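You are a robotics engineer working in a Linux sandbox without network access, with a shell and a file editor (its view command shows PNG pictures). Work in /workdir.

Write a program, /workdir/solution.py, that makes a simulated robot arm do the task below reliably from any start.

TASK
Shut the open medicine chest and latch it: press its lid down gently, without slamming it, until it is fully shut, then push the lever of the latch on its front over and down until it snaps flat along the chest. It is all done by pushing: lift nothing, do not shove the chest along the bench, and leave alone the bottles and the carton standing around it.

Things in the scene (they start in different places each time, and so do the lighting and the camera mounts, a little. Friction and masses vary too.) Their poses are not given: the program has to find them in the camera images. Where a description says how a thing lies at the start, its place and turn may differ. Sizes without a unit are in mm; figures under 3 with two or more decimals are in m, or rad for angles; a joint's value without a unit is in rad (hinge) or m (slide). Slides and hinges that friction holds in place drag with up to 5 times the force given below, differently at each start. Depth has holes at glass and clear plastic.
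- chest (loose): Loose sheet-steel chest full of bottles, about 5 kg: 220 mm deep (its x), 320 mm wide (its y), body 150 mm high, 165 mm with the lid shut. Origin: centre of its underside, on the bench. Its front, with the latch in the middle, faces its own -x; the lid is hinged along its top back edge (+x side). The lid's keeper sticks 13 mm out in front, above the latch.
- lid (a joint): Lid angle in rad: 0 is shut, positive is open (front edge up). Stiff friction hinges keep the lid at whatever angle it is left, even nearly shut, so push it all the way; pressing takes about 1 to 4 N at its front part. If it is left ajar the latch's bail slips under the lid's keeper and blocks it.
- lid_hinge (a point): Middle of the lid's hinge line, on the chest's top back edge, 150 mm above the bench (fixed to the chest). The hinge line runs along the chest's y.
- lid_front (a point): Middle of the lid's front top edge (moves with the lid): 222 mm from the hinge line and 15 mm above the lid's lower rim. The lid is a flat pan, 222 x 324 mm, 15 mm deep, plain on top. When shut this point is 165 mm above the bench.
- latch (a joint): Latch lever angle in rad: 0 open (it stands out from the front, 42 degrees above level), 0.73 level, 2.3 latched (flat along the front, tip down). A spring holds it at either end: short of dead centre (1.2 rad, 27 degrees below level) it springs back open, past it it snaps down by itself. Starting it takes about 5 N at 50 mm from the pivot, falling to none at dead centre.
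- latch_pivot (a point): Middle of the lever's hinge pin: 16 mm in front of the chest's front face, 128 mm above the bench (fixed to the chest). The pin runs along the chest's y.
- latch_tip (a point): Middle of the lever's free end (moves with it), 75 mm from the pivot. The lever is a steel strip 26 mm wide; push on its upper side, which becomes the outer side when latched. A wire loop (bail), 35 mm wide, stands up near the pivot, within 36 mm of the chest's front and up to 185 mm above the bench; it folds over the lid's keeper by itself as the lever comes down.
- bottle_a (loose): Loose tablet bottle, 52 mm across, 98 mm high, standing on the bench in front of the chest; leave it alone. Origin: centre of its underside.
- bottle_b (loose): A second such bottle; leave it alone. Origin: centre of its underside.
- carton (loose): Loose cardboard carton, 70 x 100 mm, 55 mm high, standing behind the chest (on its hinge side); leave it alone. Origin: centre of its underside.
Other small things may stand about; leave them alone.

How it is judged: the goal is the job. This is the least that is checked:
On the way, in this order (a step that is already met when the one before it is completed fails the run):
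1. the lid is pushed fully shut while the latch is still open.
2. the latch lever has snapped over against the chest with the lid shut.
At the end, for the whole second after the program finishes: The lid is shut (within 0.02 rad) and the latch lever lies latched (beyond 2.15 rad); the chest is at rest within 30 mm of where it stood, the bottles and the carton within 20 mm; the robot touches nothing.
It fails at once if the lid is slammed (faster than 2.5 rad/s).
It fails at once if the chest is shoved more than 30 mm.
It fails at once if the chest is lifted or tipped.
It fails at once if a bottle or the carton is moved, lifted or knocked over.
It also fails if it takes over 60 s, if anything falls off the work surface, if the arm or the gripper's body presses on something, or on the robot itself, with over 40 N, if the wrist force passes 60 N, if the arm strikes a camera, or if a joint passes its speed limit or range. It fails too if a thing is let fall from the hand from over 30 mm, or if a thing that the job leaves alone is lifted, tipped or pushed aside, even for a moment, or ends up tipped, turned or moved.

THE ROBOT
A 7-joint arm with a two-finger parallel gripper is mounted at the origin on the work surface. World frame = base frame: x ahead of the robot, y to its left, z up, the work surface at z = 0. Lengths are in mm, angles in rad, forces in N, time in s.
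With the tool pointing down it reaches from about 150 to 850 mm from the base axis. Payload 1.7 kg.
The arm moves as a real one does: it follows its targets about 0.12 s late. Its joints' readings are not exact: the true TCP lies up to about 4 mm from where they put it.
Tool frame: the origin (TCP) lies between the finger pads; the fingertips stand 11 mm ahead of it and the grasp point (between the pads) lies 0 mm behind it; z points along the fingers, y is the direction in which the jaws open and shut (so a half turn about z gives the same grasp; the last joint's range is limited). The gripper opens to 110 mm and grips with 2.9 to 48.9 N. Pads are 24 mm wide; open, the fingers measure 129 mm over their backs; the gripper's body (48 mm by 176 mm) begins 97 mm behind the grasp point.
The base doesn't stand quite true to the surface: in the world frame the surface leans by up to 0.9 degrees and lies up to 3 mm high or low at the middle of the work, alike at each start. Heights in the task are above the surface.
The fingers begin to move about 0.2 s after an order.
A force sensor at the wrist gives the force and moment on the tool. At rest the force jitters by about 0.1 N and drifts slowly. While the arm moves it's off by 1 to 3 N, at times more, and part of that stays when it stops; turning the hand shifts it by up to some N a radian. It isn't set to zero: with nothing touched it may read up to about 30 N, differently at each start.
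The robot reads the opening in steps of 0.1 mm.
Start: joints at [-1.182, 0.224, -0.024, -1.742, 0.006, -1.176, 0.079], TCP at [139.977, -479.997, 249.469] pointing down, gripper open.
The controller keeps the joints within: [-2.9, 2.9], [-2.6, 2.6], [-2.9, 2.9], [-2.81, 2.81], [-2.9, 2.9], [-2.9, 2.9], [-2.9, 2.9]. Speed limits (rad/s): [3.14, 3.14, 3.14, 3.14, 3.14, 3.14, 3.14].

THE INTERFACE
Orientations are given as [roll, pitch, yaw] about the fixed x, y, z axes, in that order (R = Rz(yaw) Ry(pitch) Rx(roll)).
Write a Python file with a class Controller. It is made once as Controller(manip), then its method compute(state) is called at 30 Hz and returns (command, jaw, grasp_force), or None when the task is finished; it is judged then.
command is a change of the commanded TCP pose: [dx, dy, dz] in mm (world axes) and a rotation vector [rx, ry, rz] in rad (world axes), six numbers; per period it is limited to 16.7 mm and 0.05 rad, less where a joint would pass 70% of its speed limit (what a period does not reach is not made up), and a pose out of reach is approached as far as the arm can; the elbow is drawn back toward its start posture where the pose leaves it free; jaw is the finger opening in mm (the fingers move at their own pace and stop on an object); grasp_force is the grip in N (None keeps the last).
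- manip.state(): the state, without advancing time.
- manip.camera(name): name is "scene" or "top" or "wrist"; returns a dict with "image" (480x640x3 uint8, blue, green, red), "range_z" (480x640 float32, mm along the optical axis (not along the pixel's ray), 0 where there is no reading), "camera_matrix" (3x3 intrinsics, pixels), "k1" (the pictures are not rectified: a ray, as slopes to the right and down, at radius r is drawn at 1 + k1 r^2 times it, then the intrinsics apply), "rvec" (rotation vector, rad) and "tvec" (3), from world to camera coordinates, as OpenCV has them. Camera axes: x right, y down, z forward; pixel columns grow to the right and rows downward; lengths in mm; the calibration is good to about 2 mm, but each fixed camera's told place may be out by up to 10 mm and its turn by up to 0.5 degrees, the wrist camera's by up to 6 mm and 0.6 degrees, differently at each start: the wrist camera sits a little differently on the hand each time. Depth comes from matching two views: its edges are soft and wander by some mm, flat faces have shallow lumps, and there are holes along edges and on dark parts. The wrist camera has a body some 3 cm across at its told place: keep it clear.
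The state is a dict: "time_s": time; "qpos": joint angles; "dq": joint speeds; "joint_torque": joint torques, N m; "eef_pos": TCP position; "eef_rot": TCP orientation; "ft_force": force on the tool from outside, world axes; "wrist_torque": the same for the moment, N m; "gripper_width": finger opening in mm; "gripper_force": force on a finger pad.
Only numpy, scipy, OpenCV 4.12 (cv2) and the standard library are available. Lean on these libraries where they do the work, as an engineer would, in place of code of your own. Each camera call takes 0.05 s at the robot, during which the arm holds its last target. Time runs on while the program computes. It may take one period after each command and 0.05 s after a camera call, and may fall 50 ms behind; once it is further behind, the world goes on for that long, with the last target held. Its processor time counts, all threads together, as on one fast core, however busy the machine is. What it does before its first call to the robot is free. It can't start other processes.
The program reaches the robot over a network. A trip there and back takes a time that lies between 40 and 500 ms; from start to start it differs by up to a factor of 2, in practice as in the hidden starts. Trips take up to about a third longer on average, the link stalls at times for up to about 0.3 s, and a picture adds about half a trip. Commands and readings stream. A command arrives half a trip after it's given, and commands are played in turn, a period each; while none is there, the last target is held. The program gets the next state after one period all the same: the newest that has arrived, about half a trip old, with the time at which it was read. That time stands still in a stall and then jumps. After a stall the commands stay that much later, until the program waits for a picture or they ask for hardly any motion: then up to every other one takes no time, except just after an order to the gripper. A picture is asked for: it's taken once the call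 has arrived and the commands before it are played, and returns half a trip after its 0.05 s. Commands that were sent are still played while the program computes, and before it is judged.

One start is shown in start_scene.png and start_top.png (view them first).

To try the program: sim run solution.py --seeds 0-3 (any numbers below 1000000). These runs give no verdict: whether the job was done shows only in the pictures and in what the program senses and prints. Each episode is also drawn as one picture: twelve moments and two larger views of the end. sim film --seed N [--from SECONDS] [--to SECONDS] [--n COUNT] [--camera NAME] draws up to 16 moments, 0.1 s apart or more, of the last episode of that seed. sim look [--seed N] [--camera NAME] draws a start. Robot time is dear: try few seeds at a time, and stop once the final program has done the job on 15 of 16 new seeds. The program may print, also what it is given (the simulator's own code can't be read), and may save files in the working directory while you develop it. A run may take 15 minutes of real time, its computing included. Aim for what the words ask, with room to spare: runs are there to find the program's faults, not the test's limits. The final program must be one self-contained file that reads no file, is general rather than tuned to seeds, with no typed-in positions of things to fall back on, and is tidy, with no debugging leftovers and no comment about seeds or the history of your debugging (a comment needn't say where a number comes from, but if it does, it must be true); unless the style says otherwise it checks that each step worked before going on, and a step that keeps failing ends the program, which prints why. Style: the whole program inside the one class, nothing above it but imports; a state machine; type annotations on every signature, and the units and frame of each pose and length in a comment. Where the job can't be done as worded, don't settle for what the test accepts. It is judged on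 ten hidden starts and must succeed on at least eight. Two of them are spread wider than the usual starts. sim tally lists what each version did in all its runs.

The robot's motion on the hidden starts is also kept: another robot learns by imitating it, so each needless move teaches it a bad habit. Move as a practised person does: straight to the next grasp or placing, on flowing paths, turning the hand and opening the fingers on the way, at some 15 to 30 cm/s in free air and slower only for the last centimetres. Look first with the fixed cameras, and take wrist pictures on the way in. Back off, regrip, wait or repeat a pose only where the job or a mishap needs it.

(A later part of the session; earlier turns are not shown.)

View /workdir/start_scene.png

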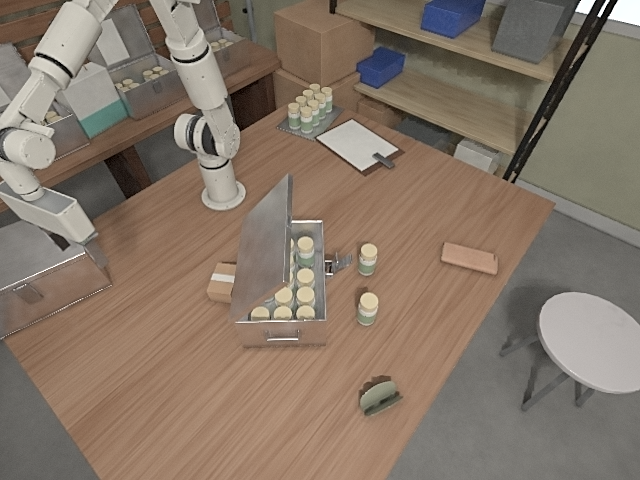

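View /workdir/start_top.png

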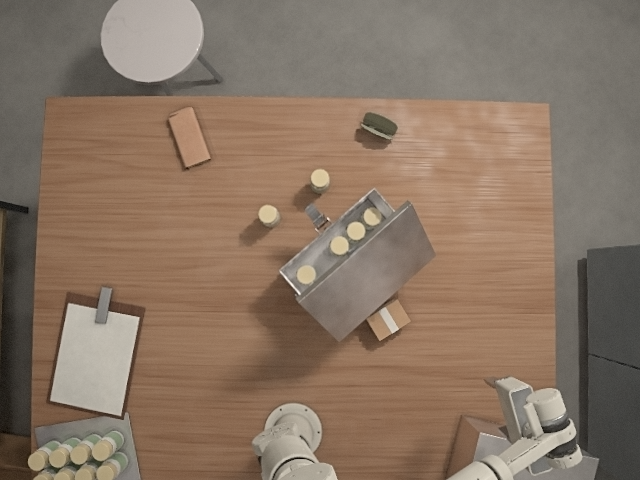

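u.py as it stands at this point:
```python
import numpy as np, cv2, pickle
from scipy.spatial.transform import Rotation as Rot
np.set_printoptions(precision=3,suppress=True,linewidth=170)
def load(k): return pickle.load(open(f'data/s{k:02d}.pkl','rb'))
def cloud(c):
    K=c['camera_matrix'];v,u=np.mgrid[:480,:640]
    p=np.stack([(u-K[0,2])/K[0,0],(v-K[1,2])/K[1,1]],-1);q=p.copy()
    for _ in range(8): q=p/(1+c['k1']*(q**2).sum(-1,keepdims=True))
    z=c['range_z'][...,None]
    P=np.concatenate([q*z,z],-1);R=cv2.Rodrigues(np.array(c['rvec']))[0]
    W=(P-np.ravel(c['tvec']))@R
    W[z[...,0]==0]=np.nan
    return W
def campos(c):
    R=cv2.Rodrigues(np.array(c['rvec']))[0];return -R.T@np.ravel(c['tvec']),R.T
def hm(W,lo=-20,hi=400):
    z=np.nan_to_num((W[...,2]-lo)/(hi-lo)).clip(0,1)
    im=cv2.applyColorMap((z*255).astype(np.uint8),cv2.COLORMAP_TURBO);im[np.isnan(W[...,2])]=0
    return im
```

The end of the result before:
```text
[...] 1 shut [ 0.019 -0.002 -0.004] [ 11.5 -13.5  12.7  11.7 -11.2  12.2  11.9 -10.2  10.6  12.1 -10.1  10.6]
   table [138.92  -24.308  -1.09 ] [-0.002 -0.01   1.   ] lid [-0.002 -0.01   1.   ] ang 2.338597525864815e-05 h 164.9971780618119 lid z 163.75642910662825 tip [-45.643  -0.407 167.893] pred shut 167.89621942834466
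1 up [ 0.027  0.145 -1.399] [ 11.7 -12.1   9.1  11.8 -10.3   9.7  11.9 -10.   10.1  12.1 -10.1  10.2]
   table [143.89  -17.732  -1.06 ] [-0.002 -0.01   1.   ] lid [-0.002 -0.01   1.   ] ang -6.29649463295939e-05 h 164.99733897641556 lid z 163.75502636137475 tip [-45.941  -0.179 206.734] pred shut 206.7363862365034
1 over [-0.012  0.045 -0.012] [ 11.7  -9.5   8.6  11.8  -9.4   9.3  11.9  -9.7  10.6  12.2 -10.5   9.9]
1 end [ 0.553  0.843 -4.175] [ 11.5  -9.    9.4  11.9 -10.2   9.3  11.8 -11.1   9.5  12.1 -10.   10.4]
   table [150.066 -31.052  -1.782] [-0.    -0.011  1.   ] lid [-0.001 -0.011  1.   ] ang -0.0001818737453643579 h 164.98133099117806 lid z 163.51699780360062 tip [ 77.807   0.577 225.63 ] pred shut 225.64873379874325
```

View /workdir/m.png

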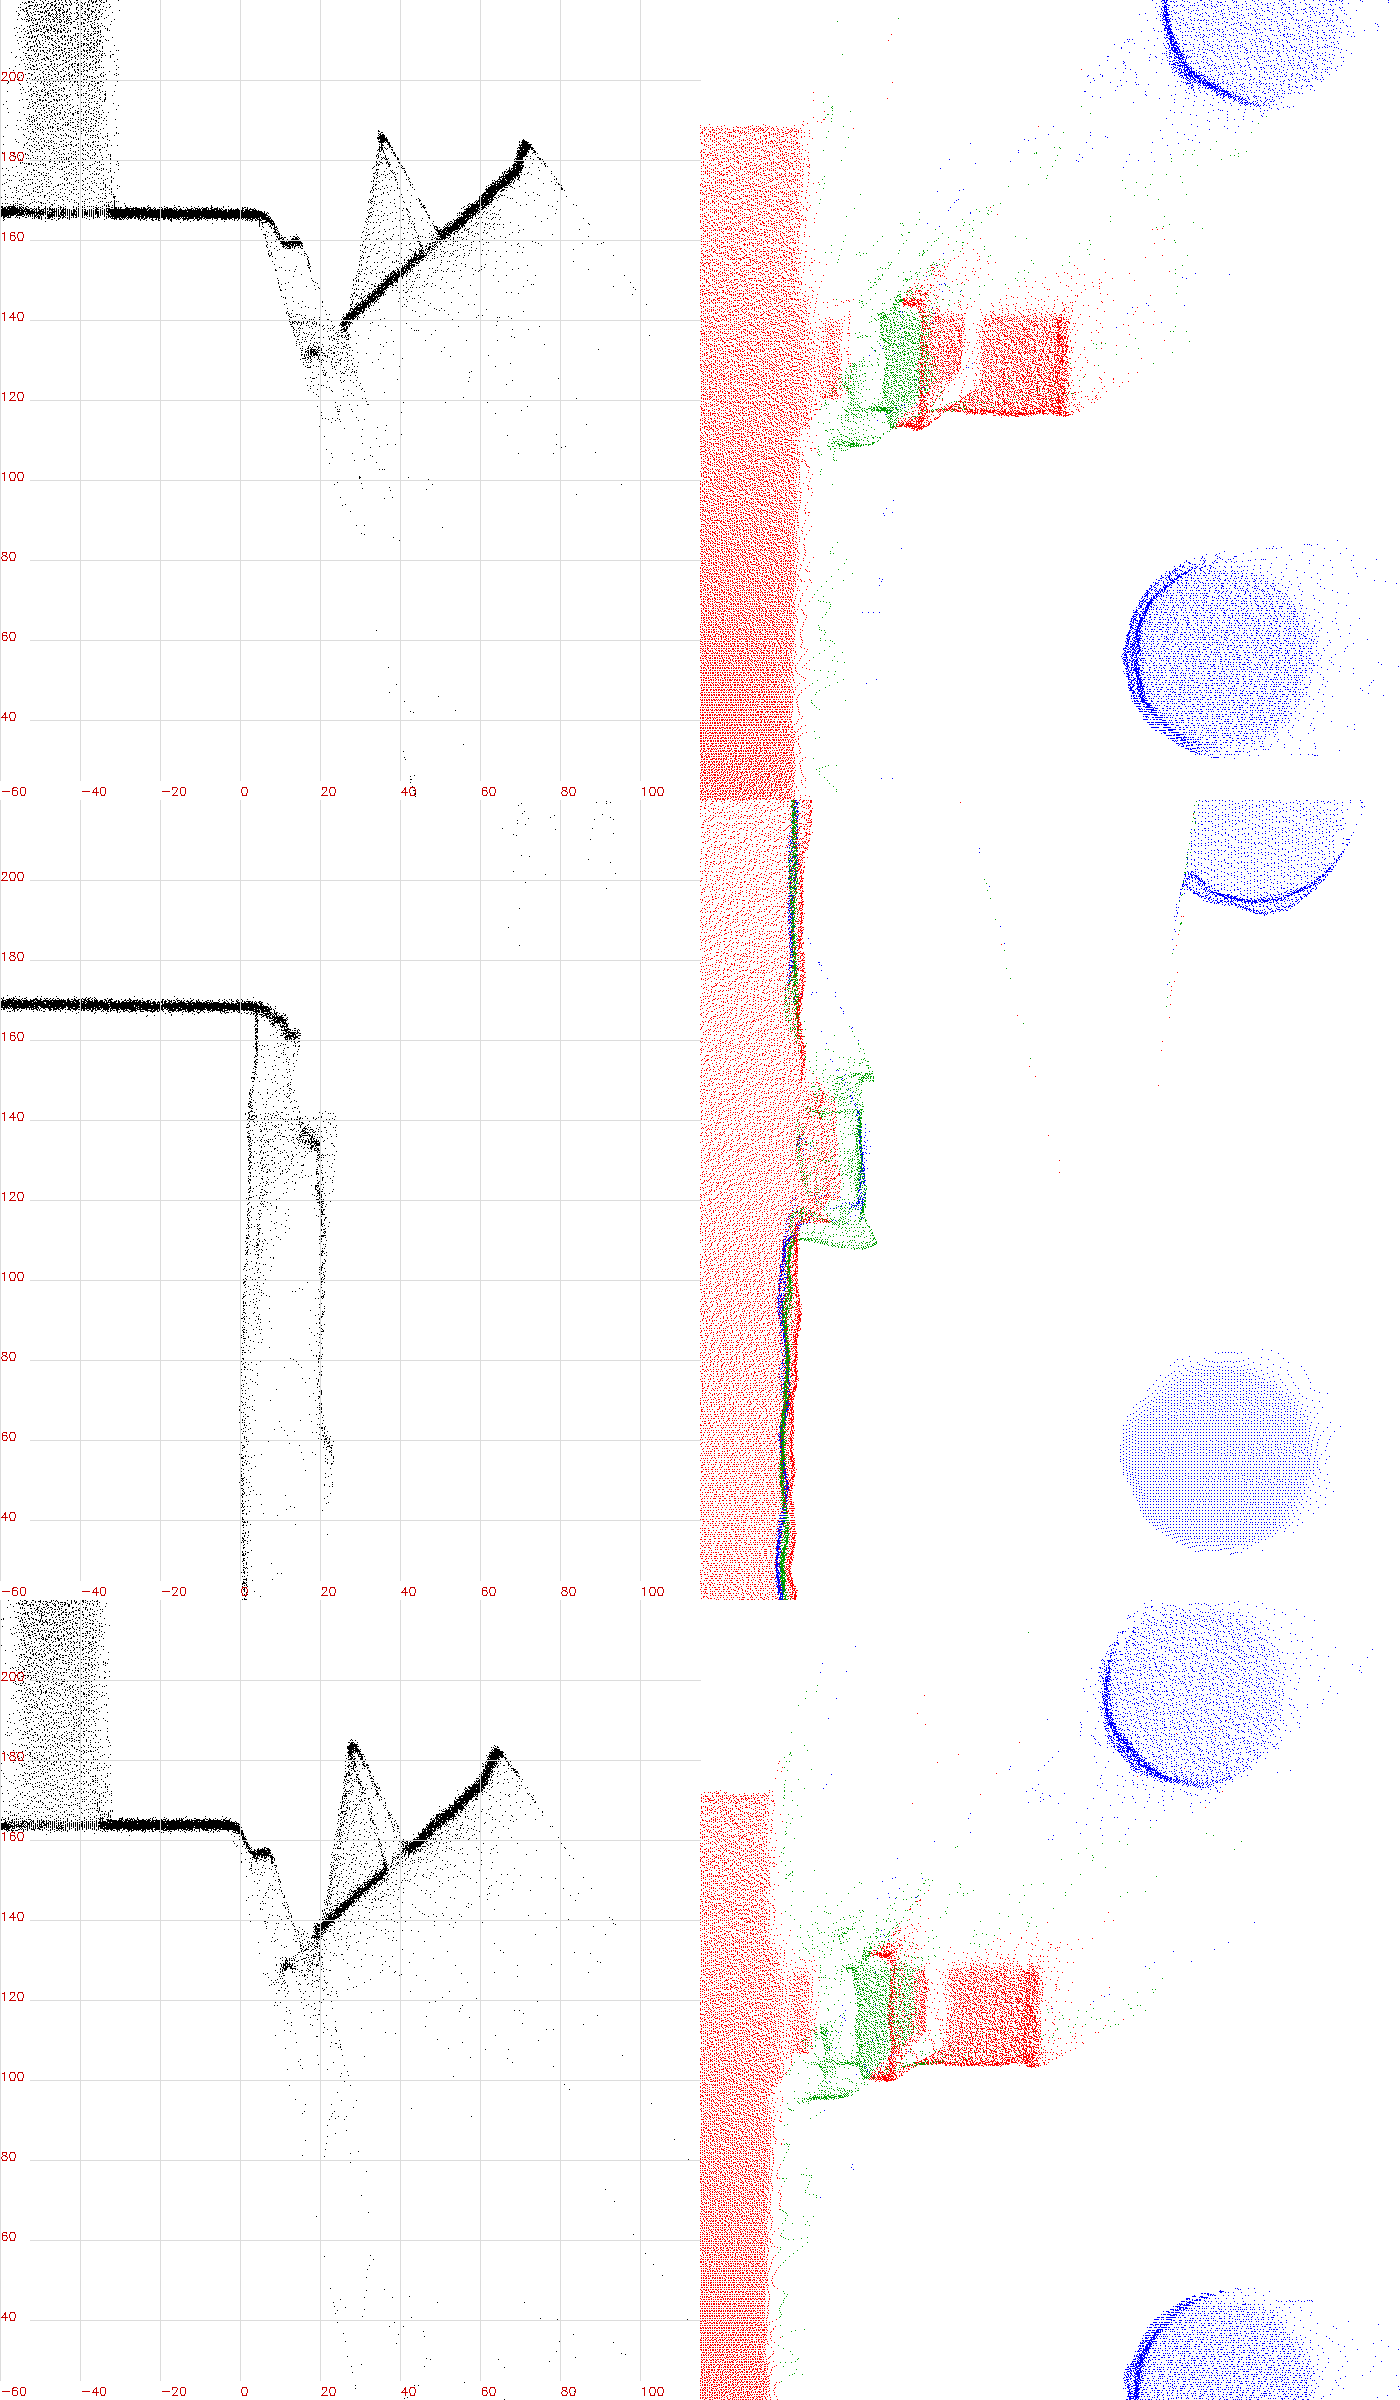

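```bash
cd /workdir; cat > k.py <<'E'
from u import *
from scipy.optimize import least_squares
S=[]
for e in(0,1): S+=[l[2] for l in pickle.load(open(f'ex/e{e:02d}.pkl','rb'))[0]][::4]
q=np.array([s['qpos'] for s in S]);P=np.array([s['eef_pos'] for s in S]);print(q.min(0),q.max(0))
R=Rot.identity(len(q));A=[np.tile(np.array([[0],[0],[1.]]),(len(q),1,1))]
for i,(ax,sg) in enumerate(zip('zyzyzyz',(1,1,1,-1,1,-1,1))):
    R=R*Rot.from_euler(ax,sg*q[:,i])
    if i in(1,3,5): A.append(R.as_matrix()[:,:,[0,2]])
A=np.concatenate(A,2).reshape(-1,7);x=np.linalg.lstsq(A,P.ravel(),rcond=None)[0];print(x,abs(A@x-P.ravel()).max())
print(abs((R.inv()*Rot.from_euler('xyz',[s['eef_rot'] for s in S])).as_rotvec()).max(0))
for k in range(8):
    d=load(k);s=d['state'];R=Rot.from_euler('xyz',s['eef_rot']).as_matrix();T=(cloud(d['wrist']).reshape(-1,3)-s['eef_pos'])@R
    f=T[(abs(T[:,2]+25)<10)&(abs(T[:,0])<30)&(abs(abs(T[:,1])-60)<15)];print(np.percentile(f[:,0],[50,80,95]))
E
python3 k.py
```

```text
[-1.182 -0.014 -0.072 -2.024 -0.18  -1.622 -0.399] [ 0.002  0.556  0.497 -1.187  0.025 -0.79   1.225]
[3982.99    92.648  520.334   38.219  403.289   61.706 4022.873] 52.54254789914081
[0.    0.    3.142]
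[3.161 7.914 8.478]
[3.356 8.471 9.152]
[2.286 6.753 7.384]
[ 6.293 11.438 12.018]
[ 7.09  11.933 12.829]
[ 5.603 10.184 11.034]
[ 5.027  9.41  10.186]
[1.451 6.022 6.561]
```

```bash
cd /workdir; cat >> k.py <<'E'
R=Rot.identity(len(q));A=[np.tile(np.array([[0],[0],[1.]]),(len(q),1,1))]
for i,(ax,sg) in enumerate(zip('zyzyzyz',(1,1,1,-1,1,-1,1))):
    R=R*Rot.from_euler(ax,sg*q[:,i])
    if i in(2,4): A.append(R.as_matrix())
    if i==3: A.append(R.as_matrix()[:,:,:1])
    if i==0: A.append(R.as_matrix()[:,:,:2])
    if i==5: A.append(R.as_matrix()[:,:,:1])
A=np.concatenate(A,2);A=A.reshape(-1,A.shape[2]);x=np.linalg.lstsq(A,P.ravel(),rcond=None)[0];print(x,abs(A@x-P.ravel()).max())
E
python3 k.py | tail -1
```

```text
[-61.478   0.353  71.565  -0.47  -70.1   486.859   0.879  -0.309 -43.939 425.43   -0.103] 4.200312463657042
```

```bash
cd /workdir; cat > solution.py <<'E'
from collections import deque
from enum import Enum, auto
from typing import Any, NamedTuple

import cv2
import numpy as np
from scipy.interpolate import BPoly
from scipy.ndimage import gaussian_filter1d
from scipy.spatial.distance import cdist
from scipy.spatial.transform import Rotation


class Controller:
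    """Shuts the chest's lid and snaps its latch with the closed fingertips, pointing down.

    Lengths are in mm, angles in rad, forces in N, times in s. Frames:
      world: the robot's base frame.
      tool:  origin at the TCP, z along the fingers, y the way the jaws open.
      front: origin on the bench under the middle of the chest's front face,
             x out of that face, y along the hinge, z up from the bench.
    """

    class Phase(Enum):
        LOOK = auto()          # find the lid with the fixed cameras, swing it nearly shut
        MEASURE = auto()       # wrist picture: the gap that is left and the latch's place
        CONFIRM_SHUT = auto()  # press until the lid is felt on its stop
        LATCH = auto()         # hop over the bail, push the lever past dead centre
        VERIFY = auto()        # wrist picture: lid shut, lever flat
        DONE = auto()

    class Sighting(NamedTuple):
        """The open chest as one fixed camera sees it."""

        origin: np.ndarray  # of the front frame: mm, world
        axes: Rotation      # front to world
        lid_angle: float    # rad
        weight: float

    PERIOD = 1 / 30  # s
    MAX_TRIES = 3    # of each step

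    # The chest: mm and rad; points in the front frame.
    HINGE = np.array([-220.0, 0.0, 150.0])
    PIVOT = np.array([16.0, 0.0, 128.0])
    LID_LENGTH = 222.0
    LID_WIDTH = 324.0
    LID_DEPTH = 15.0
    KEEPER_LENGTH = 13.0
    SHUT_HEIGHT = 165.0
    SHUT_ANGLE = 0.015     # rad: a lid below this counts as shut
    LEVER_RISE = 0.73      # rad above level, when open
    LIP_RADIUS = 75.0      # pivot to the upturned lip at the lever's free end
    LIP_RISE = 0.80        # rad above level, when open

    # The closed fingers: mm, tool frame.
    TIP_AHEAD = 11.0       # z
    TIP_HALF_WIDTH = 11.0  # x
    TIP_HALF_THICK = 9.5   # y
    BODY_ABOVE_TIP = 108.0
    BODY_RADIUS = 95.0

    # Fingertip paths: mm, front frame.
    CLEARANCE = 35.0       # from the open lid, on the way in
    AJAR = 0.095           # rad: lid angle at which the wrist picture is taken
    HOP_HEIGHT = 207.0     # above the bail
    LEVER_END = np.array([59.0, 0.0, 100.0])  # past dead centre, above the bottles' tops
    REST = np.array([80.0, 0.0, 207.0])

    # Motion limits.
    FREE_SPEED = 280.0     # mm/s
    LID_SPEED = 130.0      # mm/s
    TOUCH_SPEED = 75.0     # mm/s
    PRESS_SPEED = 30.0     # mm/s
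    CREEP_SPEED = 4.0      # mm/s
    ACCELERATION = 550.0   # mm/s^2
    TURN_SPEED = 1.2       # rad/s
    LAST_JOINT_LIMIT = 2.4  # rad

    # Contact.
    STIFFNESS = 5.0        # N/mm by which the arm yields
    PRESS_DEPTH = 2.0      # mm commanded past the lid's stop, at first
    MAX_PRESS_DEPTH = 3.5  # mm, at most
    STOP_FORCE = 7.0       # N above the hinges' drag: the lid is on its stop
    PRESS_TIMEOUT = 4.0    # s
    OVERLOAD = 48.0        # N
    GRIP = 20.0            # N holding the fingers together

    def __init__(self, manip: Any) -> None:
        self._manip = manip
        self._phase = self.Phase.LOOK
        self._handlers = {
            self.Phase.LOOK: self._look,
            self.Phase.MEASURE: self._measure,
            self.Phase.CONFIRM_SHUT: self._confirm_shut,
            self.Phase.LATCH: self._latch,
            self.Phase.VERIFY: self._verify,
        }
        self._failures = dict.fromkeys(self.Phase, 0)
        # Poses are [x, y, z, yaw] of the TCP: mm and rad, world.
        self._target = np.zeros(4)                # the last pose commanded
        self._queue: deque[np.ndarray] = deque()  # poses still to command, one a period
        self._trail: list[np.ndarray] = []        # poses commanded since the last look
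        self._guarded = False                     # whether an overload stops this move
        self._origin = np.zeros(3)                # of the front frame: mm, world
        self._axes = Rotation.identity()          # front to world
        self._rest_force = np.zeros(3)            # N, world: the reading with nothing touched
        self._recent_push: deque[float] = deque(maxlen=12)  # N, world z, on the tool
        self._drag = 0.0                          # N that it takes to move the lid
        self._deadline = 0.0                      # s

    def compute(self, state: dict[str, Any]) -> tuple[np.ndarray, float, float] | None:
        """Plays the planned move; when none is left, runs the state machine for the next."""
        force = state["ft_force"] - self._rest_force
        self._recent_push.append(float(force[2]))
        if self._guarded and np.linalg.norm(force) > self.OVERLOAD:
            self._phase = self._back_off()
        while not self._queue:
            if self._phase is self.Phase.DONE:
                return None
            self._phase = self._handlers[self._phase](state)
        pose = self._queue.popleft()
        step, self._target = pose - self._target, pose
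        self._trail.append(pose)
        return np.r_[step[:3], 0.0, 0.0, step[3]], 0.0, self.GRIP

    # ------------------------------------------------------------------ states

    def _look(self, state: dict[str, Any]) -> Phase:
        """Finds the chest and plans one move from here to a nearly shut lid."""
        sightings = [s for s in map(self._sight_chest, ("top", "scene")) if s is not None]
        if not sightings:
            return self._retry(self.Phase.LOOK, "no open chest is seen")
        best = max(sightings, key=lambda s: s.weight)
        sightings = [s for s in sightings if np.linalg.norm(s.origin - best.origin) < 45.0]
        weights = [s.weight for s in sightings]
        self._origin = np.average([s.origin for s in sightings], axis=0, weights=weights)
        self._axes = Rotation.concatenate([s.axes for s in sightings]).mean(weights)
        angle = float(np.average([s.lid_angle for s in sightings], weights=weights))

        state = self._manip.state()
        self._rest_force = np.array(state["ft_force"])
        self._target = np.r_[state["eef_pos"], state["eef_rot"][2]]
        self._trail = [self._target]

        # The tips slide a little toward the hinge as they push, so that their friction
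        # holds the chest down.
        angles = np.linspace(angle + 0.2, self.AJAR, 60)
        radii = np.interp(angles, [self.AJAR, angle, angle + 0.2], [188.0, 198.0, 212.0])
        arc = self._on_lid(radii, angles) - [self.TIP_HALF_THICK, 0.0, 0.0]
        arc_speeds = np.interp(
            angles, [self.AJAR, self.AJAR + 0.15, angle - 0.1, angle + 0.05, angle + 0.2],
            [self.PRESS_SPEED, self.LID_SPEED, self.LID_SPEED, self.TOUCH_SPEED, self.LID_SPEED])
        flight = self._plan_flight(arc, angle)

        flown = np.r_[0.0, np.cumsum(np.linalg.norm(np.diff(flight, axis=0), axis=1))]
        share = np.r_[flown / flown[-1], np.ones(len(arc))]
        turns = self._choose_turn(state) * share**2 * (3.0 - 2.0 * share)
        speeds = np.r_[np.full(len(flight), self.FREE_SPEED), arc_speeds]
        self._move(np.vstack([flight, arc]), speeds, turns)
        return self.Phase.MEASURE

    def _measure(self, state: dict[str, Any]) -> Phase:
        """Fixes the front frame relative to the fingers and plans the last of the press."""
        points = self._wrist_points()
        state = self._manip.state()
        tip = self._tip_at(state["eef_pos"])  # mm, front
        view = self._level_on_bench(points, state)
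        lid = None if view is None else self._fit_low_lid(view)
        if lid is None:
            self._retrace()
            return self._retry(self.Phase.LOOK, "the lid did not come down with the fingers")
        angle, edge = lid
        side = self._find_open_lever(view - [edge, 0.0, 0.0])
        if side is None:
            print("The lever is unclear in the wrist picture; aiming at the front's middle.")
            side = 0.0

        contact_radius = self.LID_LENGTH - (edge - tip[0] - self.TIP_HALF_THICK)
        gap = contact_radius * np.tan(angle)
        shift = [edge - self._on_lid(self.LID_LENGTH, angle)[0], side,
                 tip[2] - gap - self.SHUT_HEIGHT]
        self._origin = self._origin + self._axes.apply(shift)

        self._drag = float(np.clip(np.median(self._recent_push), 0.0, 20.0))
        start = self._tip_at(self._target[:3])
        depth = self.PRESS_DEPTH + self._drag / self.STIFFNESS
        self._move(np.array([[*start[:2], self.SHUT_HEIGHT - depth]]), np.array([self.PRESS_SPEED]))
        self._deadline = state["time_s"] + len(self._queue) * self.PERIOD + self.PRESS_TIMEOUT
        return self.Phase.CONFIRM_SHUT

    def _confirm_shut(self, state: dict[str, Any]) -> Phase:
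        """Leans on the lid until the force rises at the height of its stop."""
        gap = self._tip_at(state["eef_pos"])[2] - self.SHUT_HEIGHT
        if gap < 2.5 and self._recent_push[-1] > self._drag + self.STOP_FORCE:
            return self.Phase.LATCH
        if state["time_s"] > self._deadline:
            return self._retry(self.Phase.MEASURE, "the lid is not felt to shut")
        # Bounding the target's lead over the arm bounds the force, however late the readings.
        lead = state["eef_pos"][2] - self._target[2] - self._drag / self.STIFFNESS
        creep = self.CREEP_SPEED * self.PERIOD if lead < self.MAX_PRESS_DEPTH else 0.0
        self._queue.append(self._target - [0.0, 0.0, creep, 0.0])
        return self.Phase.CONFIRM_SHUT

    def _latch(self, state: dict[str, Any]) -> Phase:
        """Carries the lever's lip round its arc, tucks it past dead centre and rises."""
        # The lip jams against the fingertips if they go straight down.
        rises = np.linspace(self.LIP_RISE, 0.0, 12)
        arc = self.PIVOT + self.LIP_RADIUS * np.c_[np.cos(rises), 0.0 * rises, np.sin(rises)]
        arc[:, 0] -= 2.0
        # Each further try pushes a little deeper.
        end = self.LEVER_END - [0.0, 0.0, 5.0 * self._failures[self.Phase.LATCH]]
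        tuck = self._bezier([arc[-1], arc[-1] - [0.0, 0.0, 16.0], end + [14.0, 0.0, 4.0], end], 12)

        start = self._tip_at(self._target[:3])
        if start[0] < self.PIVOT[0]:
            top = self.HOP_HEIGHT + 13.0
            hop = self._bezier([start, [*start[:2], top + 12.0],
                                [arc[0, 0] - 12.0, 0.0, top], arc[0]], 30)
        else:
            hop = np.linspace(start, arc[0], 30)
        hop_speeds = np.interp(np.arange(len(hop)), [0.6 * len(hop), len(hop) - 3.0],
                               [self.FREE_SPEED, self.TOUCH_SPEED])
        push = np.vstack([arc, tuck])
        self._move(np.vstack([hop, push]), np.r_[hop_speeds, np.full(len(push), self.TOUCH_SPEED)])
        self._move(self._bezier([end, end + [8.0, 0.0, 35.0], self.REST], 10),
                   np.full(10, self.FREE_SPEED))
        return self.Phase.VERIFY

    def _verify(self, state: dict[str, Any]) -> Phase:
        """Checks in a wrist picture that the lid is shut and the lever lies flat."""
        points = self._wrist_points()
        view = self._level_on_bench(points, self._manip.state())
        lid = None if view is None else self._fit_low_lid(view)
        if lid is None:
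            return self._retry(self.Phase.VERIFY, "the chest is not seen after latching")
        if lid[0] > self.SHUT_ANGLE:
            print(f"Giving up: the lid stands {lid[0]:.3f} rad ajar after latching.")
            return self.Phase.DONE
        x, y, z = (view - self.PIVOT).T  # mm from the pivot, front axes
        swept = (np.abs(y) < 13.0) & (np.hypot(x, z) < self.LIP_RADIUS + 3.0)
        if np.count_nonzero(swept & (x > 18.0)) > 40:
            return self._retry(self.Phase.LATCH, "the lever still stands out")
        print("The lid is shut and latched.")
        return self.Phase.DONE

    def _retry(self, phase: Phase, reason: str) -> Phase:
        """Goes back to a phase, or ends the program once that has been tried enough."""
        self._failures[phase] += 1
        if self._failures[phase] >= self.MAX_TRIES:
            print(f"Giving up: {reason}.")
            return self.Phase.DONE
        print(f"Trying again: {reason}.")
        return phase

    def _back_off(self) -> Phase:
        """Breaks off a move that meets too much force."""
        self._queue.clear()
        if self._phase is self.Phase.MEASURE:
            self._retrace()
            return self._retry(self.Phase.LOOK, "the hand was blocked on its way to shut the lid")
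        tip = self._tip_at(self._target[:3])
        self._move(np.array([[*tip[:2], self.HOP_HEIGHT]]), np.array([self.LID_SPEED]))
        self._guarded = False
        if self._phase is self.Phase.VERIFY:
            return self._retry(self.Phase.LATCH, "the hand was blocked at the latch")
        print("Giving up: something blocks the lid.")
        return self.Phase.DONE

    # ------------------------------------------------------------------ motion

    def _tip_at(self, tcp: np.ndarray) -> np.ndarray:
        """The fingertips' middle (mm, front) for a TCP position (mm, world)."""
        return self._axes.inv().apply(tcp - [0.0, 0.0, self.TIP_AHEAD] - self._origin)

    def _on_lid(self, radius: np.ndarray | float, angle: np.ndarray | float) -> np.ndarray:
        """Points on the middle line of the lid's top (mm, front), radius mm from the hinge."""
        x = radius * np.cos(angle) - self.LID_DEPTH * np.sin(angle)
        z = radius * np.sin(angle) + self.LID_DEPTH * np.cos(angle)
        return self.HINGE + np.stack([x, 0.0 * x, z], axis=-1)

    @staticmethod
    def _bezier(controls: list[Any], count: int) -> np.ndarray:
        """Points along a Bezier curve, in the units and frame of its control points."""
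        curve = BPoly(np.array(controls, dtype=float)[:, None, :], [0.0, 1.0])
        return curve(np.linspace(0.0, 1.0, count))

    def _choose_turn(self, state: dict[str, Any]) -> float:
        """The least turn about world z (rad) that puts the wrist camera beside the latch."""
        side = self._axes.apply([0.0, 1.0, 0.0])
        least = (np.arctan2(side[1], side[0]) - self._target[3] + np.pi / 2) % np.pi - np.pi / 2
        swing = (np.arctan2(self._origin[1], self._origin[0])
                 - np.arctan2(self._target[1], self._target[0]))
        last_joint = state["qpos"][6] + swing - least
        if abs(last_joint) > self.LAST_JOINT_LIMIT:
            return float(least + np.copysign(np.pi, last_joint))
        return float(least)

    def _plan_flight(self, arc: np.ndarray, angle: float) -> np.ndarray:
        """The lowest curve of the fingertips (mm, front) that clears the lid and joins arc."""
        spine = self._on_lid(np.linspace(0.0, self.LID_LENGTH + self.KEEPER_LENGTH, 16), angle)
        across = np.linspace(-0.5, 0.5, 19)[:, None, None] * [0.0, self.LID_WIDTH, 0.0]
        lid = (spine + across).reshape(-1, 3)
        start, entry = self._tip_at(self._target[:3]), arc[0]
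        heading = (arc[1] - entry) / np.linalg.norm(arc[1] - entry)
        for lift in np.arange(0.0, 300.0, 15.0):
            climb = np.r_[start[:2] + 0.25 * (entry - start)[:2], max(start[2], entry[2]) + lift]
            flight = self._bezier([start, climb, entry - (70.0 + 0.6 * lift) * heading, entry], 80)
            apart = cdist(flight[:, :2], lid[:, :2])
            above = flight[:, 2:] - lid[:, 2]
            tips = np.hypot(apart, above.clip(min=0.0))
            body = np.hypot((apart - self.BODY_RADIUS).clip(min=0.0),
                            (above + self.BODY_ABOVE_TIP).clip(min=0.0))
            if min(tips.min(), body.min()) > self.CLEARANCE:
                break
        return flight

    def _move(self, tips: np.ndarray, speeds: np.ndarray, turns: np.ndarray | None = None) -> None:
        """Queues a smooth move, from rest to rest, that starts where the queue ends.

        tips: fingertip waypoints (mm, front); speeds: the limit at each (mm/s);
        turns: the hand's turn at each since the start of the move (rad about world z).
        """
        start = self._queue[-1] if self._queue else self._target
        tcps = self._axes.apply(tips) + self._origin + [0.0, 0.0, self.TIP_AHEAD]
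        yaws = start[3] + (np.zeros(len(tips)) if turns is None else turns)
        knots = np.vstack([np.r_[start, speeds[0]], np.c_[tcps, yaws, speeds]])
        along = np.r_[0.0, np.cumsum(np.linalg.norm(np.diff(knots[:, :3], axis=0), axis=1))]
        if along[-1] < 0.1:
            return
        s, ds = np.linspace(0.0, along[-1], int(2.0 * along[-1]) + 5, retstep=True)
        *columns, limit = (np.interp(s, along, column) for column in knots.T)

        # Round the corners; mirroring the path through its ends keeps them in place.
        pad = 40
        padded = np.pad(np.transpose(columns), ((pad, pad), (0, 0)), "reflect", reflect_type="odd")
        poses = gaussian_filter1d(padded, pad / 4, axis=0)[pad:-pad]

        slope = np.gradient(poses, ds, axis=0)
        bend = np.linalg.norm(np.gradient(slope[:, :3], ds, axis=0), axis=1)
        limit = np.minimum.reduce([limit, np.sqrt(self.ACCELERATION / (bend + 1e-9)),
                                   self.TURN_SPEED / (np.abs(slope[:, 3]) + 1e-9)])
        limit[[0, -1]] = 0.0
        gain = 2.0 * self.ACCELERATION * s
        rising = np.minimum.accumulate(limit**2 - gain) + gain
        falling = np.minimum.accumulate((limit**2 + gain)[::-1])[::-1] - gain
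        speed = np.sqrt(np.minimum(rising, falling).clip(min=0.0))

        times = np.r_[0.0, np.cumsum(2.0 * ds / (speed[1:] + speed[:-1]))]
        ticks = np.linspace(0.0, times[-1], int(times[-1] / self.PERIOD) + 2)[1:]
        self._queue.extend(np.transpose([np.interp(ticks, times, column) for column in poses.T]))
        self._guarded = True

    def _retrace(self) -> None:
        """Queues the way back, as the hand came, to where the fixed cameras last looked."""
        self._queue.extend(reversed(self._trail))
        self._queue.extend([self._trail[0]] * int(1.0 / self.PERIOD))
        self._guarded = False

    # -------------------------------------------------------------- perception

    def _depth_view(self, camera: str) -> tuple[np.ndarray, np.ndarray]:
        """A picture at half size: its points (mm, world) and depths (mm, 0 in holes)."""
        shot = self._manip.camera(camera)
        depth = np.ascontiguousarray(shot["range_z"][::2, ::2])
        rows, cols = 2.0 * np.indices(depth.shape)
        slopes = cv2.undistortPoints(np.dstack([cols, rows]).reshape(-1, 1, 2),
                                     shot["camera_matrix"], np.array([shot["k1"], 0.0, 0.0, 0.0]))
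        seen = np.c_[slopes[:, 0], np.ones(depth.size)] * depth.reshape(-1, 1)
        world_to_camera = Rotation.from_rotvec(np.ravel(shot["rvec"])).as_matrix()
        world = (seen - np.ravel(shot["tvec"])) @ world_to_camera
        return world.reshape(*depth.shape, 3), depth

    def _wrist_points(self) -> np.ndarray:
        """The points that the wrist camera sees (mm, world)."""
        points, depth = self._depth_view("wrist")
        return points[depth > 0.0]

    @staticmethod
    def _fit_plane(points: np.ndarray, bands: tuple[float, ...]
                   ) -> tuple[np.ndarray, np.ndarray, np.ndarray] | None:
        """Centre, upward normal and inliers of a plane, refitted within narrowing bands (mm)."""
        inliers = points
        for band in bands:
            if len(inliers) < 100:
                return None
            centre = inliers.mean(axis=0)
            normal = np.linalg.eigh(np.cov(inliers.T))[1][:, 0]
            inliers = points[np.abs((points - centre) @ normal) < band]
        return (centre, normal * np.copysign(1.0, normal[2]), inliers) if len(inliers) >= 100 else None

    def _sight_chest(self, camera: str) -> Sighting | None:
        """Finds the chest by its lid: a sloping plate of known size above everything else."""
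        points, depth = self._depth_view(camera)
        reach = np.hypot(points[..., 0], points[..., 1])
        in_reach = (depth > 0.0) & (points[..., 0] > 0.0) & (reach > 150.0) & (reach < 950.0)
        bench = self._fit_plane(points[in_reach & (np.abs(points[..., 2]) < 30.0)][::4],
                                (12.0, 6.0, 4.0))
        if bench is None:
            return None
        on_bench, up, _ = bench
        height = (points - on_bench) @ up

        # Cutting along jumps in depth parts the lid from whatever lies behind it.
        kernel = np.ones((2, 2), np.uint8)
        nearest = cv2.erode(np.where(depth > 0.0, depth, np.float32(1e5)), kernel)
        smooth = cv2.dilate(depth, kernel) - nearest < 0.04 * depth
        high = in_reach & smooth & (height > self.SHUT_HEIGHT + 15.0) & (height < 400.0)
        count, labels, stats, _ = cv2.connectedComponentsWithStats(high.astype(np.uint8),
                                                                   connectivity=4)
        found = [self._match_lid(points[labels == label], on_bench, up)
                 for label in range(1, count) if stats[label, cv2.CC_STAT_AREA] >= 150]
        return max((s for s in found if s is not None), key=lambda s: s.weight, default=None)

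    def _match_lid(self, patch: np.ndarray, on_bench: np.ndarray, up: np.ndarray
                   ) -> Sighting | None:
        """The chest, if patch is its open lid. All in the world frame; points in mm."""
        plate = self._fit_plane(patch, (20.0, 10.0, 5.0, 4.0))
        if plate is None:
            return None
        centre, normal, inliers = plate
        angle = float(np.arccos(np.clip(normal @ up, -1.0, 1.0)))
        if angle < 0.2:
            return None
        side = np.cross(normal, up) / np.sin(angle)
        uphill = np.cross(side, normal)
        back_height = self._on_lid(0.0, angle)[2]
        back = centre + uphill * (back_height - (centre - on_bench) @ up) / (uphill @ up)
        right, left = np.percentile((inliers - back) @ side, [0.3, 99.7])
        length = np.percentile((inliers - back) @ uphill, 99.5)
        if abs(left - right - self.LID_WIDTH) > 35.0 or abs(length - self.LID_LENGTH) > 25.0:
            return None
        axes = Rotation.from_matrix(np.c_[np.cross(side, up), side, up])
        origin = back + side * (left + right) / 2.0 - axes.apply(self._on_lid(0.0, angle))
        return self.Sighting(origin, axes, angle, float(np.sqrt(len(inliers))))

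    def _level_on_bench(self, points: np.ndarray, state: dict[str, Any]) -> np.ndarray | None:
        """Wrist points (mm, world) in the front frame, rid of the camera's mounting error.

        The fingers, whose place is known, give the error sideways; the bench gives height
        and tilt.
        """
        tool = Rotation.from_euler("xyz", state["eef_rot"])
        near = (points - state["eef_pos"]) @ tool.as_matrix()  # mm, tool
        fingers = near[np.all(np.abs(near - [0.0, 0.0, -20.0]) < [30.0, 30.0, 10.0], axis=1)]
        if len(fingers) >= 30:
            points = points - tool.apply([np.percentile(fingers[:, 0], 70) - self.TIP_HALF_WIDTH,
                                          np.percentile(fingers[:, 1], [5, 95]).mean(), 0.0])
        view = (points - self._origin) @ self._axes.as_matrix()
        bench = self._fit_plane(view[(np.abs(view[:, 2]) < 25.0) & (view[:, 0] > 30.0)
                                     & (view[:, 0] < 260.0)][::2], (8.0, 4.0, 2.0))
        if bench is None:
            return None
        view[:, 2] = (view - bench[0]) @ bench[1]
        return view

    def _fit_low_lid(self, view: np.ndarray) -> tuple[float, float] | None:
        """Angle (rad) and front edge's x (mm, front) of a lid that is shut or nearly so."""
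        x, y, z = view.T
        low = (z > self.SHUT_HEIGHT - 8.0) & (z < self.SHUT_HEIGHT + 45.0)
        beside_latch = (np.abs(y) > 40.0) & (np.abs(y) < 130.0) & (x > -200.0) & (x < 40.0)
        plate = self._fit_plane(view[low & beside_latch], (8.0, 4.0, 2.0, 1.5))
        if plate is None:
            return None
        _, normal, inliers = plate
        angle = float(-np.arcsin(normal[0]))
        strips = np.floor(inliers[:, 1] / 10.0)
        edge = float(np.median([inliers[strips == k, 0].max() for k in np.unique(strips)]))
        return (angle, edge) if angle < 0.22 and abs(edge) < 35.0 else None

    def _find_open_lever(self, view: np.ndarray) -> float | None:
        """The open lever's middle y (mm), among points (mm, front) with x from the lid's edge."""
        x, y, z = (view - self.PIVOT).T
        off_strip = z * np.cos(self.LEVER_RISE) - x * np.sin(self.LEVER_RISE)
        strip = y[(x > 26.0) & (x < 56.0) & (np.abs(y) < 50.0) & (np.abs(off_strip - 3.0) < 6.0)]
        return float(np.percentile(strip, [5, 95]).mean()) if len(strip) >= 40 else None
E
cat > off.py <<'E'
from u import *
import time
from solution import Controller
class M:
    def __init__(s,d): s.d=d
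    def camera(s,n): return s.d[n]
    def state(s): return s.d['state']
for k in range(8):
    d=load(k);c=Controller(M(d))
    for n in('top','scene'):
        s=c._sight_chest(n);print(k,n,None if s is None else (s.origin,s.axes.as_euler('xyz',degrees=True),round(s.lid_angle,3),round(s.weight)))
    t=time.process_time();c._look(d['state']);t=time.process_time()-t
    Q=np.array(c._queue);v=np.linalg.norm(np.diff(Q[:,:3],axis=0),axis=1)*30
    print('  cpu %.3f T %.2f zmax %.0f turn %.2f maxdyaw %.3f'%(t,len(Q)/30,Q[:,2].max(),Q[-1,3]-Q[0,3],abs(np.diff(Q[:,3])).max()),v[::6].round())
for e in(0,1):
    log,pics,info=pickle.load(open(f'ex/e{e:02d}.pkl','rb'))
    d={'top':pics['top'][0],'scene':pics['scene'][0],'state':log[0][2]};c=Controller(M(d));c._look(d['state']);c._queue.clear()
    d['wrist'],d['state']=pics['near'];c._target[:3]=d['state']['eef_pos'];c._recent_push.append(3);o=c._origin.copy()
    t=time.process_time();print(c._measure(d['state']),c._axes.inv().apply(c._origin-o),c._tip_at(pics['shut'][1]['eef_pos']),time.process_time()-t)
    c._latch(d['state']);Q=np.array(c._queue);T=c._tip_at(Q[:,:3]);v=np.linalg.norm(np.diff(T,axis=0),axis=1)*30
    if e==0: print(np.c_[T[1:],v][::3].round(1))
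    for nm in('over','level','down','end'):
        d['wrist'],d['state']=pics[nm];c._failures=dict.fromkeys(c.Phase,0);print(nm,c._verify(d['state']))
E
OMP_NUM_THREADS=1 python3 off.py
```

```text
0 top (array([ 502.968, -288.728,   -0.117]), array([ -0.299,   0.592, -98.93 ]), 0.972, 42)
0 scene (array([ 495.308, -300.12 ,    7.138]), array([ -0.502,   0.766, -98.373]), 0.99, 13)
  cpu 0.040 T 4.67 zmax 404 turn 1.13 maxdyaw 0.027 [ 25. 136. 244. 278. 278. 278. 278. 278. 278. 278. 278. 180.  92. 129.  92.  85. 123. 129. 129. 129. 129. 116.  58.  12.]
1 top (array([471.978,  66.956,  -1.77 ]), array([ -0.302,   0.978, -94.958]), 0.61, 42)
1 scene (array([490.833,  55.037,  -0.326]), array([  0.011,   0.767, -94.338]), 0.587, 17)
  cpu 0.041 T 4.60 zmax 348 turn 1.20 maxdyaw 0.023 [ 25. 136. 245. 279. 279. 279. 279. 279. 279. 279. 279. 279. 279. 273. 164.  71. 108.  77. 104. 129. 129.  92.  46.]
2 top (array([562.371, -44.41 ,   7.588]), array([ -0.406,  -0.471, 122.855]), 1.024, 31)
2 scene (array([549.316, -37.826,  -0.205]), array([ -0.502,  -0.842, 122.99 ]), 1.031, 54)
  cpu 0.037 T 4.77 zmax 380 turn 1.86 maxdyaw 0.040 [ 25. 136. 245. 278. 278. 278. 268. 266. 278. 278. 278. 268. 159. 108.  96.  82. 118. 129. 129. 129. 129. 129.  82.  41.]
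3 top (array([ 349.513, -270.495,    9.614]), array([  -0.278,    0.011, -134.   ]), 0.696, 45)
3 scene (array([ 354.156, -267.881,   -3.564]), array([  -0.156,    0.292, -133.623]), 0.692, 41)
  cpu 0.043 T 3.73 zmax 368 turn 0.52 maxdyaw 0.016 [ 25. 137. 246. 279. 279. 279. 279. 279. 242. 131.  82. 108.  77. 104. 130. 130. 130.  73.  36.]
4 top (array([493.974, -64.227,  -1.72 ]), array([  -0.607,    0.116, -143.843]), 1.028, 30)
4 scene (array([496.786, -68.498,   8.493]), array([  -0.595,    0.101, -144.   ]), 1.029, 29)
  cpu 0.042 T 5.47 zmax 418 turn 0.35 maxdyaw 0.006 [ 25. 136. 246. 279. 279. 279. 279. 279. 279. 279. 279. 279. 279. 279. 235. 124.  84. 115.  81.  98. 129. 129. 129. 129. 129. 117.  58.  12.]
5 top (array([ 644.483, -140.971,    0.523]), array([  0.403,   0.375, -71.502]), 1.053, 37)
5 scene (array([ 642.08 , -135.985,    3.509]), array([ -0.107,   0.706, -71.421]), 1.008, 20)
  cpu 0.041 T 5.23 zmax 410 turn 1.61 maxdyaw 0.030 [ 25. 137. 246. 279. 279. 279. 279. 279. 279. 279. 279. 279. 279. 258. 147. 116. 106.  78. 107. 130. 130. 130. 130. 130. 104.  52.]
6 top (array([585.118,  58.506,   8.557]), array([  0.376,   0.391, -35.582]), 0.684, 44)
6 scene None
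  cpu 0.036 T 4.60 zmax 366 turn -0.90 maxdyaw 0.017 [ 25. 136. 245. 279. 279. 279. 279. 279. 279. 279. 279. 279. 279. 243. 132. 122.  88.  90. 128. 129. 129.  92.  46.]
7 top (array([ 631.893, -115.433,   -4.076]), array([ 0.605,  0.095, 30.251]), 0.896, 42)
7 scene (array([ 637.417, -126.482,   -1.465]), array([ 0.457,  0.029, 29.896]), 0.877, 35)
  cpu 0.034 T 4.00 zmax 371 turn 0.24 maxdyaw 0.007 [ 25. 136. 244. 278. 278. 278. 278. 278. 278. 274. 165. 103.  76. 109. 129. 129. 129. 129.  92.  46.]
Phase.CONFIRM_SHUT [-3.158 -4.986 -3.746] [-45.23    6.672 166.104] 0.026588461000000008
[[-45.1   6.3 181.5  23.6]
 [-45.1   6.3 178.5  29.9]
 [-45.1   6.3 175.5  29.9]
 [-45.1   6.3 172.5  29.9]
 [-45.1   6.3 169.5  29.9]
 [-45.1   6.3 166.5  29.9]
 [-45.1   6.3 163.6  29.9]
 [-45.1   6.3 162.8  11.6]
 [-45.1   6.3 167.2  63.4]
 [-45.1   6.3 177.2 117.8]
 [-43.6   6.2 191.  134.3]
 [-37.7   5.8 201.7 122.8]
 [-26.8   5.2 209.7 146.1]
 [-10.    4.1 214.4 190.7]
 [ 11.7   2.8 214.4 229.6]
 [ 33.8   1.5 209.2 216.8]
 [ 49.9   0.7 201.1 162.2]
 [ 59.3   0.2 192.9 107.6]
 [ 64.1   0.1 186.4  73.9]
 [ 68.1   0.  180.2  73.7]
 [ 72.7   0.  174.4  74.3]
 [ 77.    0.  168.3  74.4]
 [ 80.7   0.  161.9  74.4]
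 [ 83.7  -0.  155.1  74.4]
 [ 86.1  -0.  148.   74.4]
 [ 87.7  -0.  140.8  74.4]
 [ 88.6   0.  133.4  74.3]
 [ 88.4   0.  126.   73.5]
 [ 86.4  -0.  119.   72.8]
 [ 82.4  -0.  113.   73.2]
 [ 76.8   0.  108.2  73.9]
 [ 70.4   0.  104.5  74.2]
 [ 63.6  -0.  101.6  74.2]
 [ 59.4   0.  100.1  25. ]
 [ 59.3  -0.  101.2  24.8]
 [ 60.6  -0.  107.3  80.7]
 [ 63.1  -0.  118.7 134.6]
 [ 66.5  -0.  135.4 188.5]
 [ 70.8  -0.  157.3 237.8]
 [ 74.6  -0.  177.6 188.5]
 [ 77.4   0.  192.6 134.6]
 [ 79.1  -0.  202.3  80.7]
 [ 79.9  -0.  206.6  24.8]]
Trying again: the lever still stands out.
over Phase.LATCH
Trying again: the lever still stands out.
level Phase.LATCH
Trying again: the lever still stands out.
down Phase.LATCH
The lid is shut and latched.
end Phase.DONE
Phase.CONFIRM_SHUT [-5.47  -0.156 -2.889] [-40.051  -2.436 165.693] 0.02317307600000018
Trying again: the lever still stands out.
over Phase.LATCH
Trying again: the lever still stands out.
level Phase.LATCH
Trying again: the lever still stands out.
down Phase.LATCH
The lid is shut and latched.
end Phase.DONE
```

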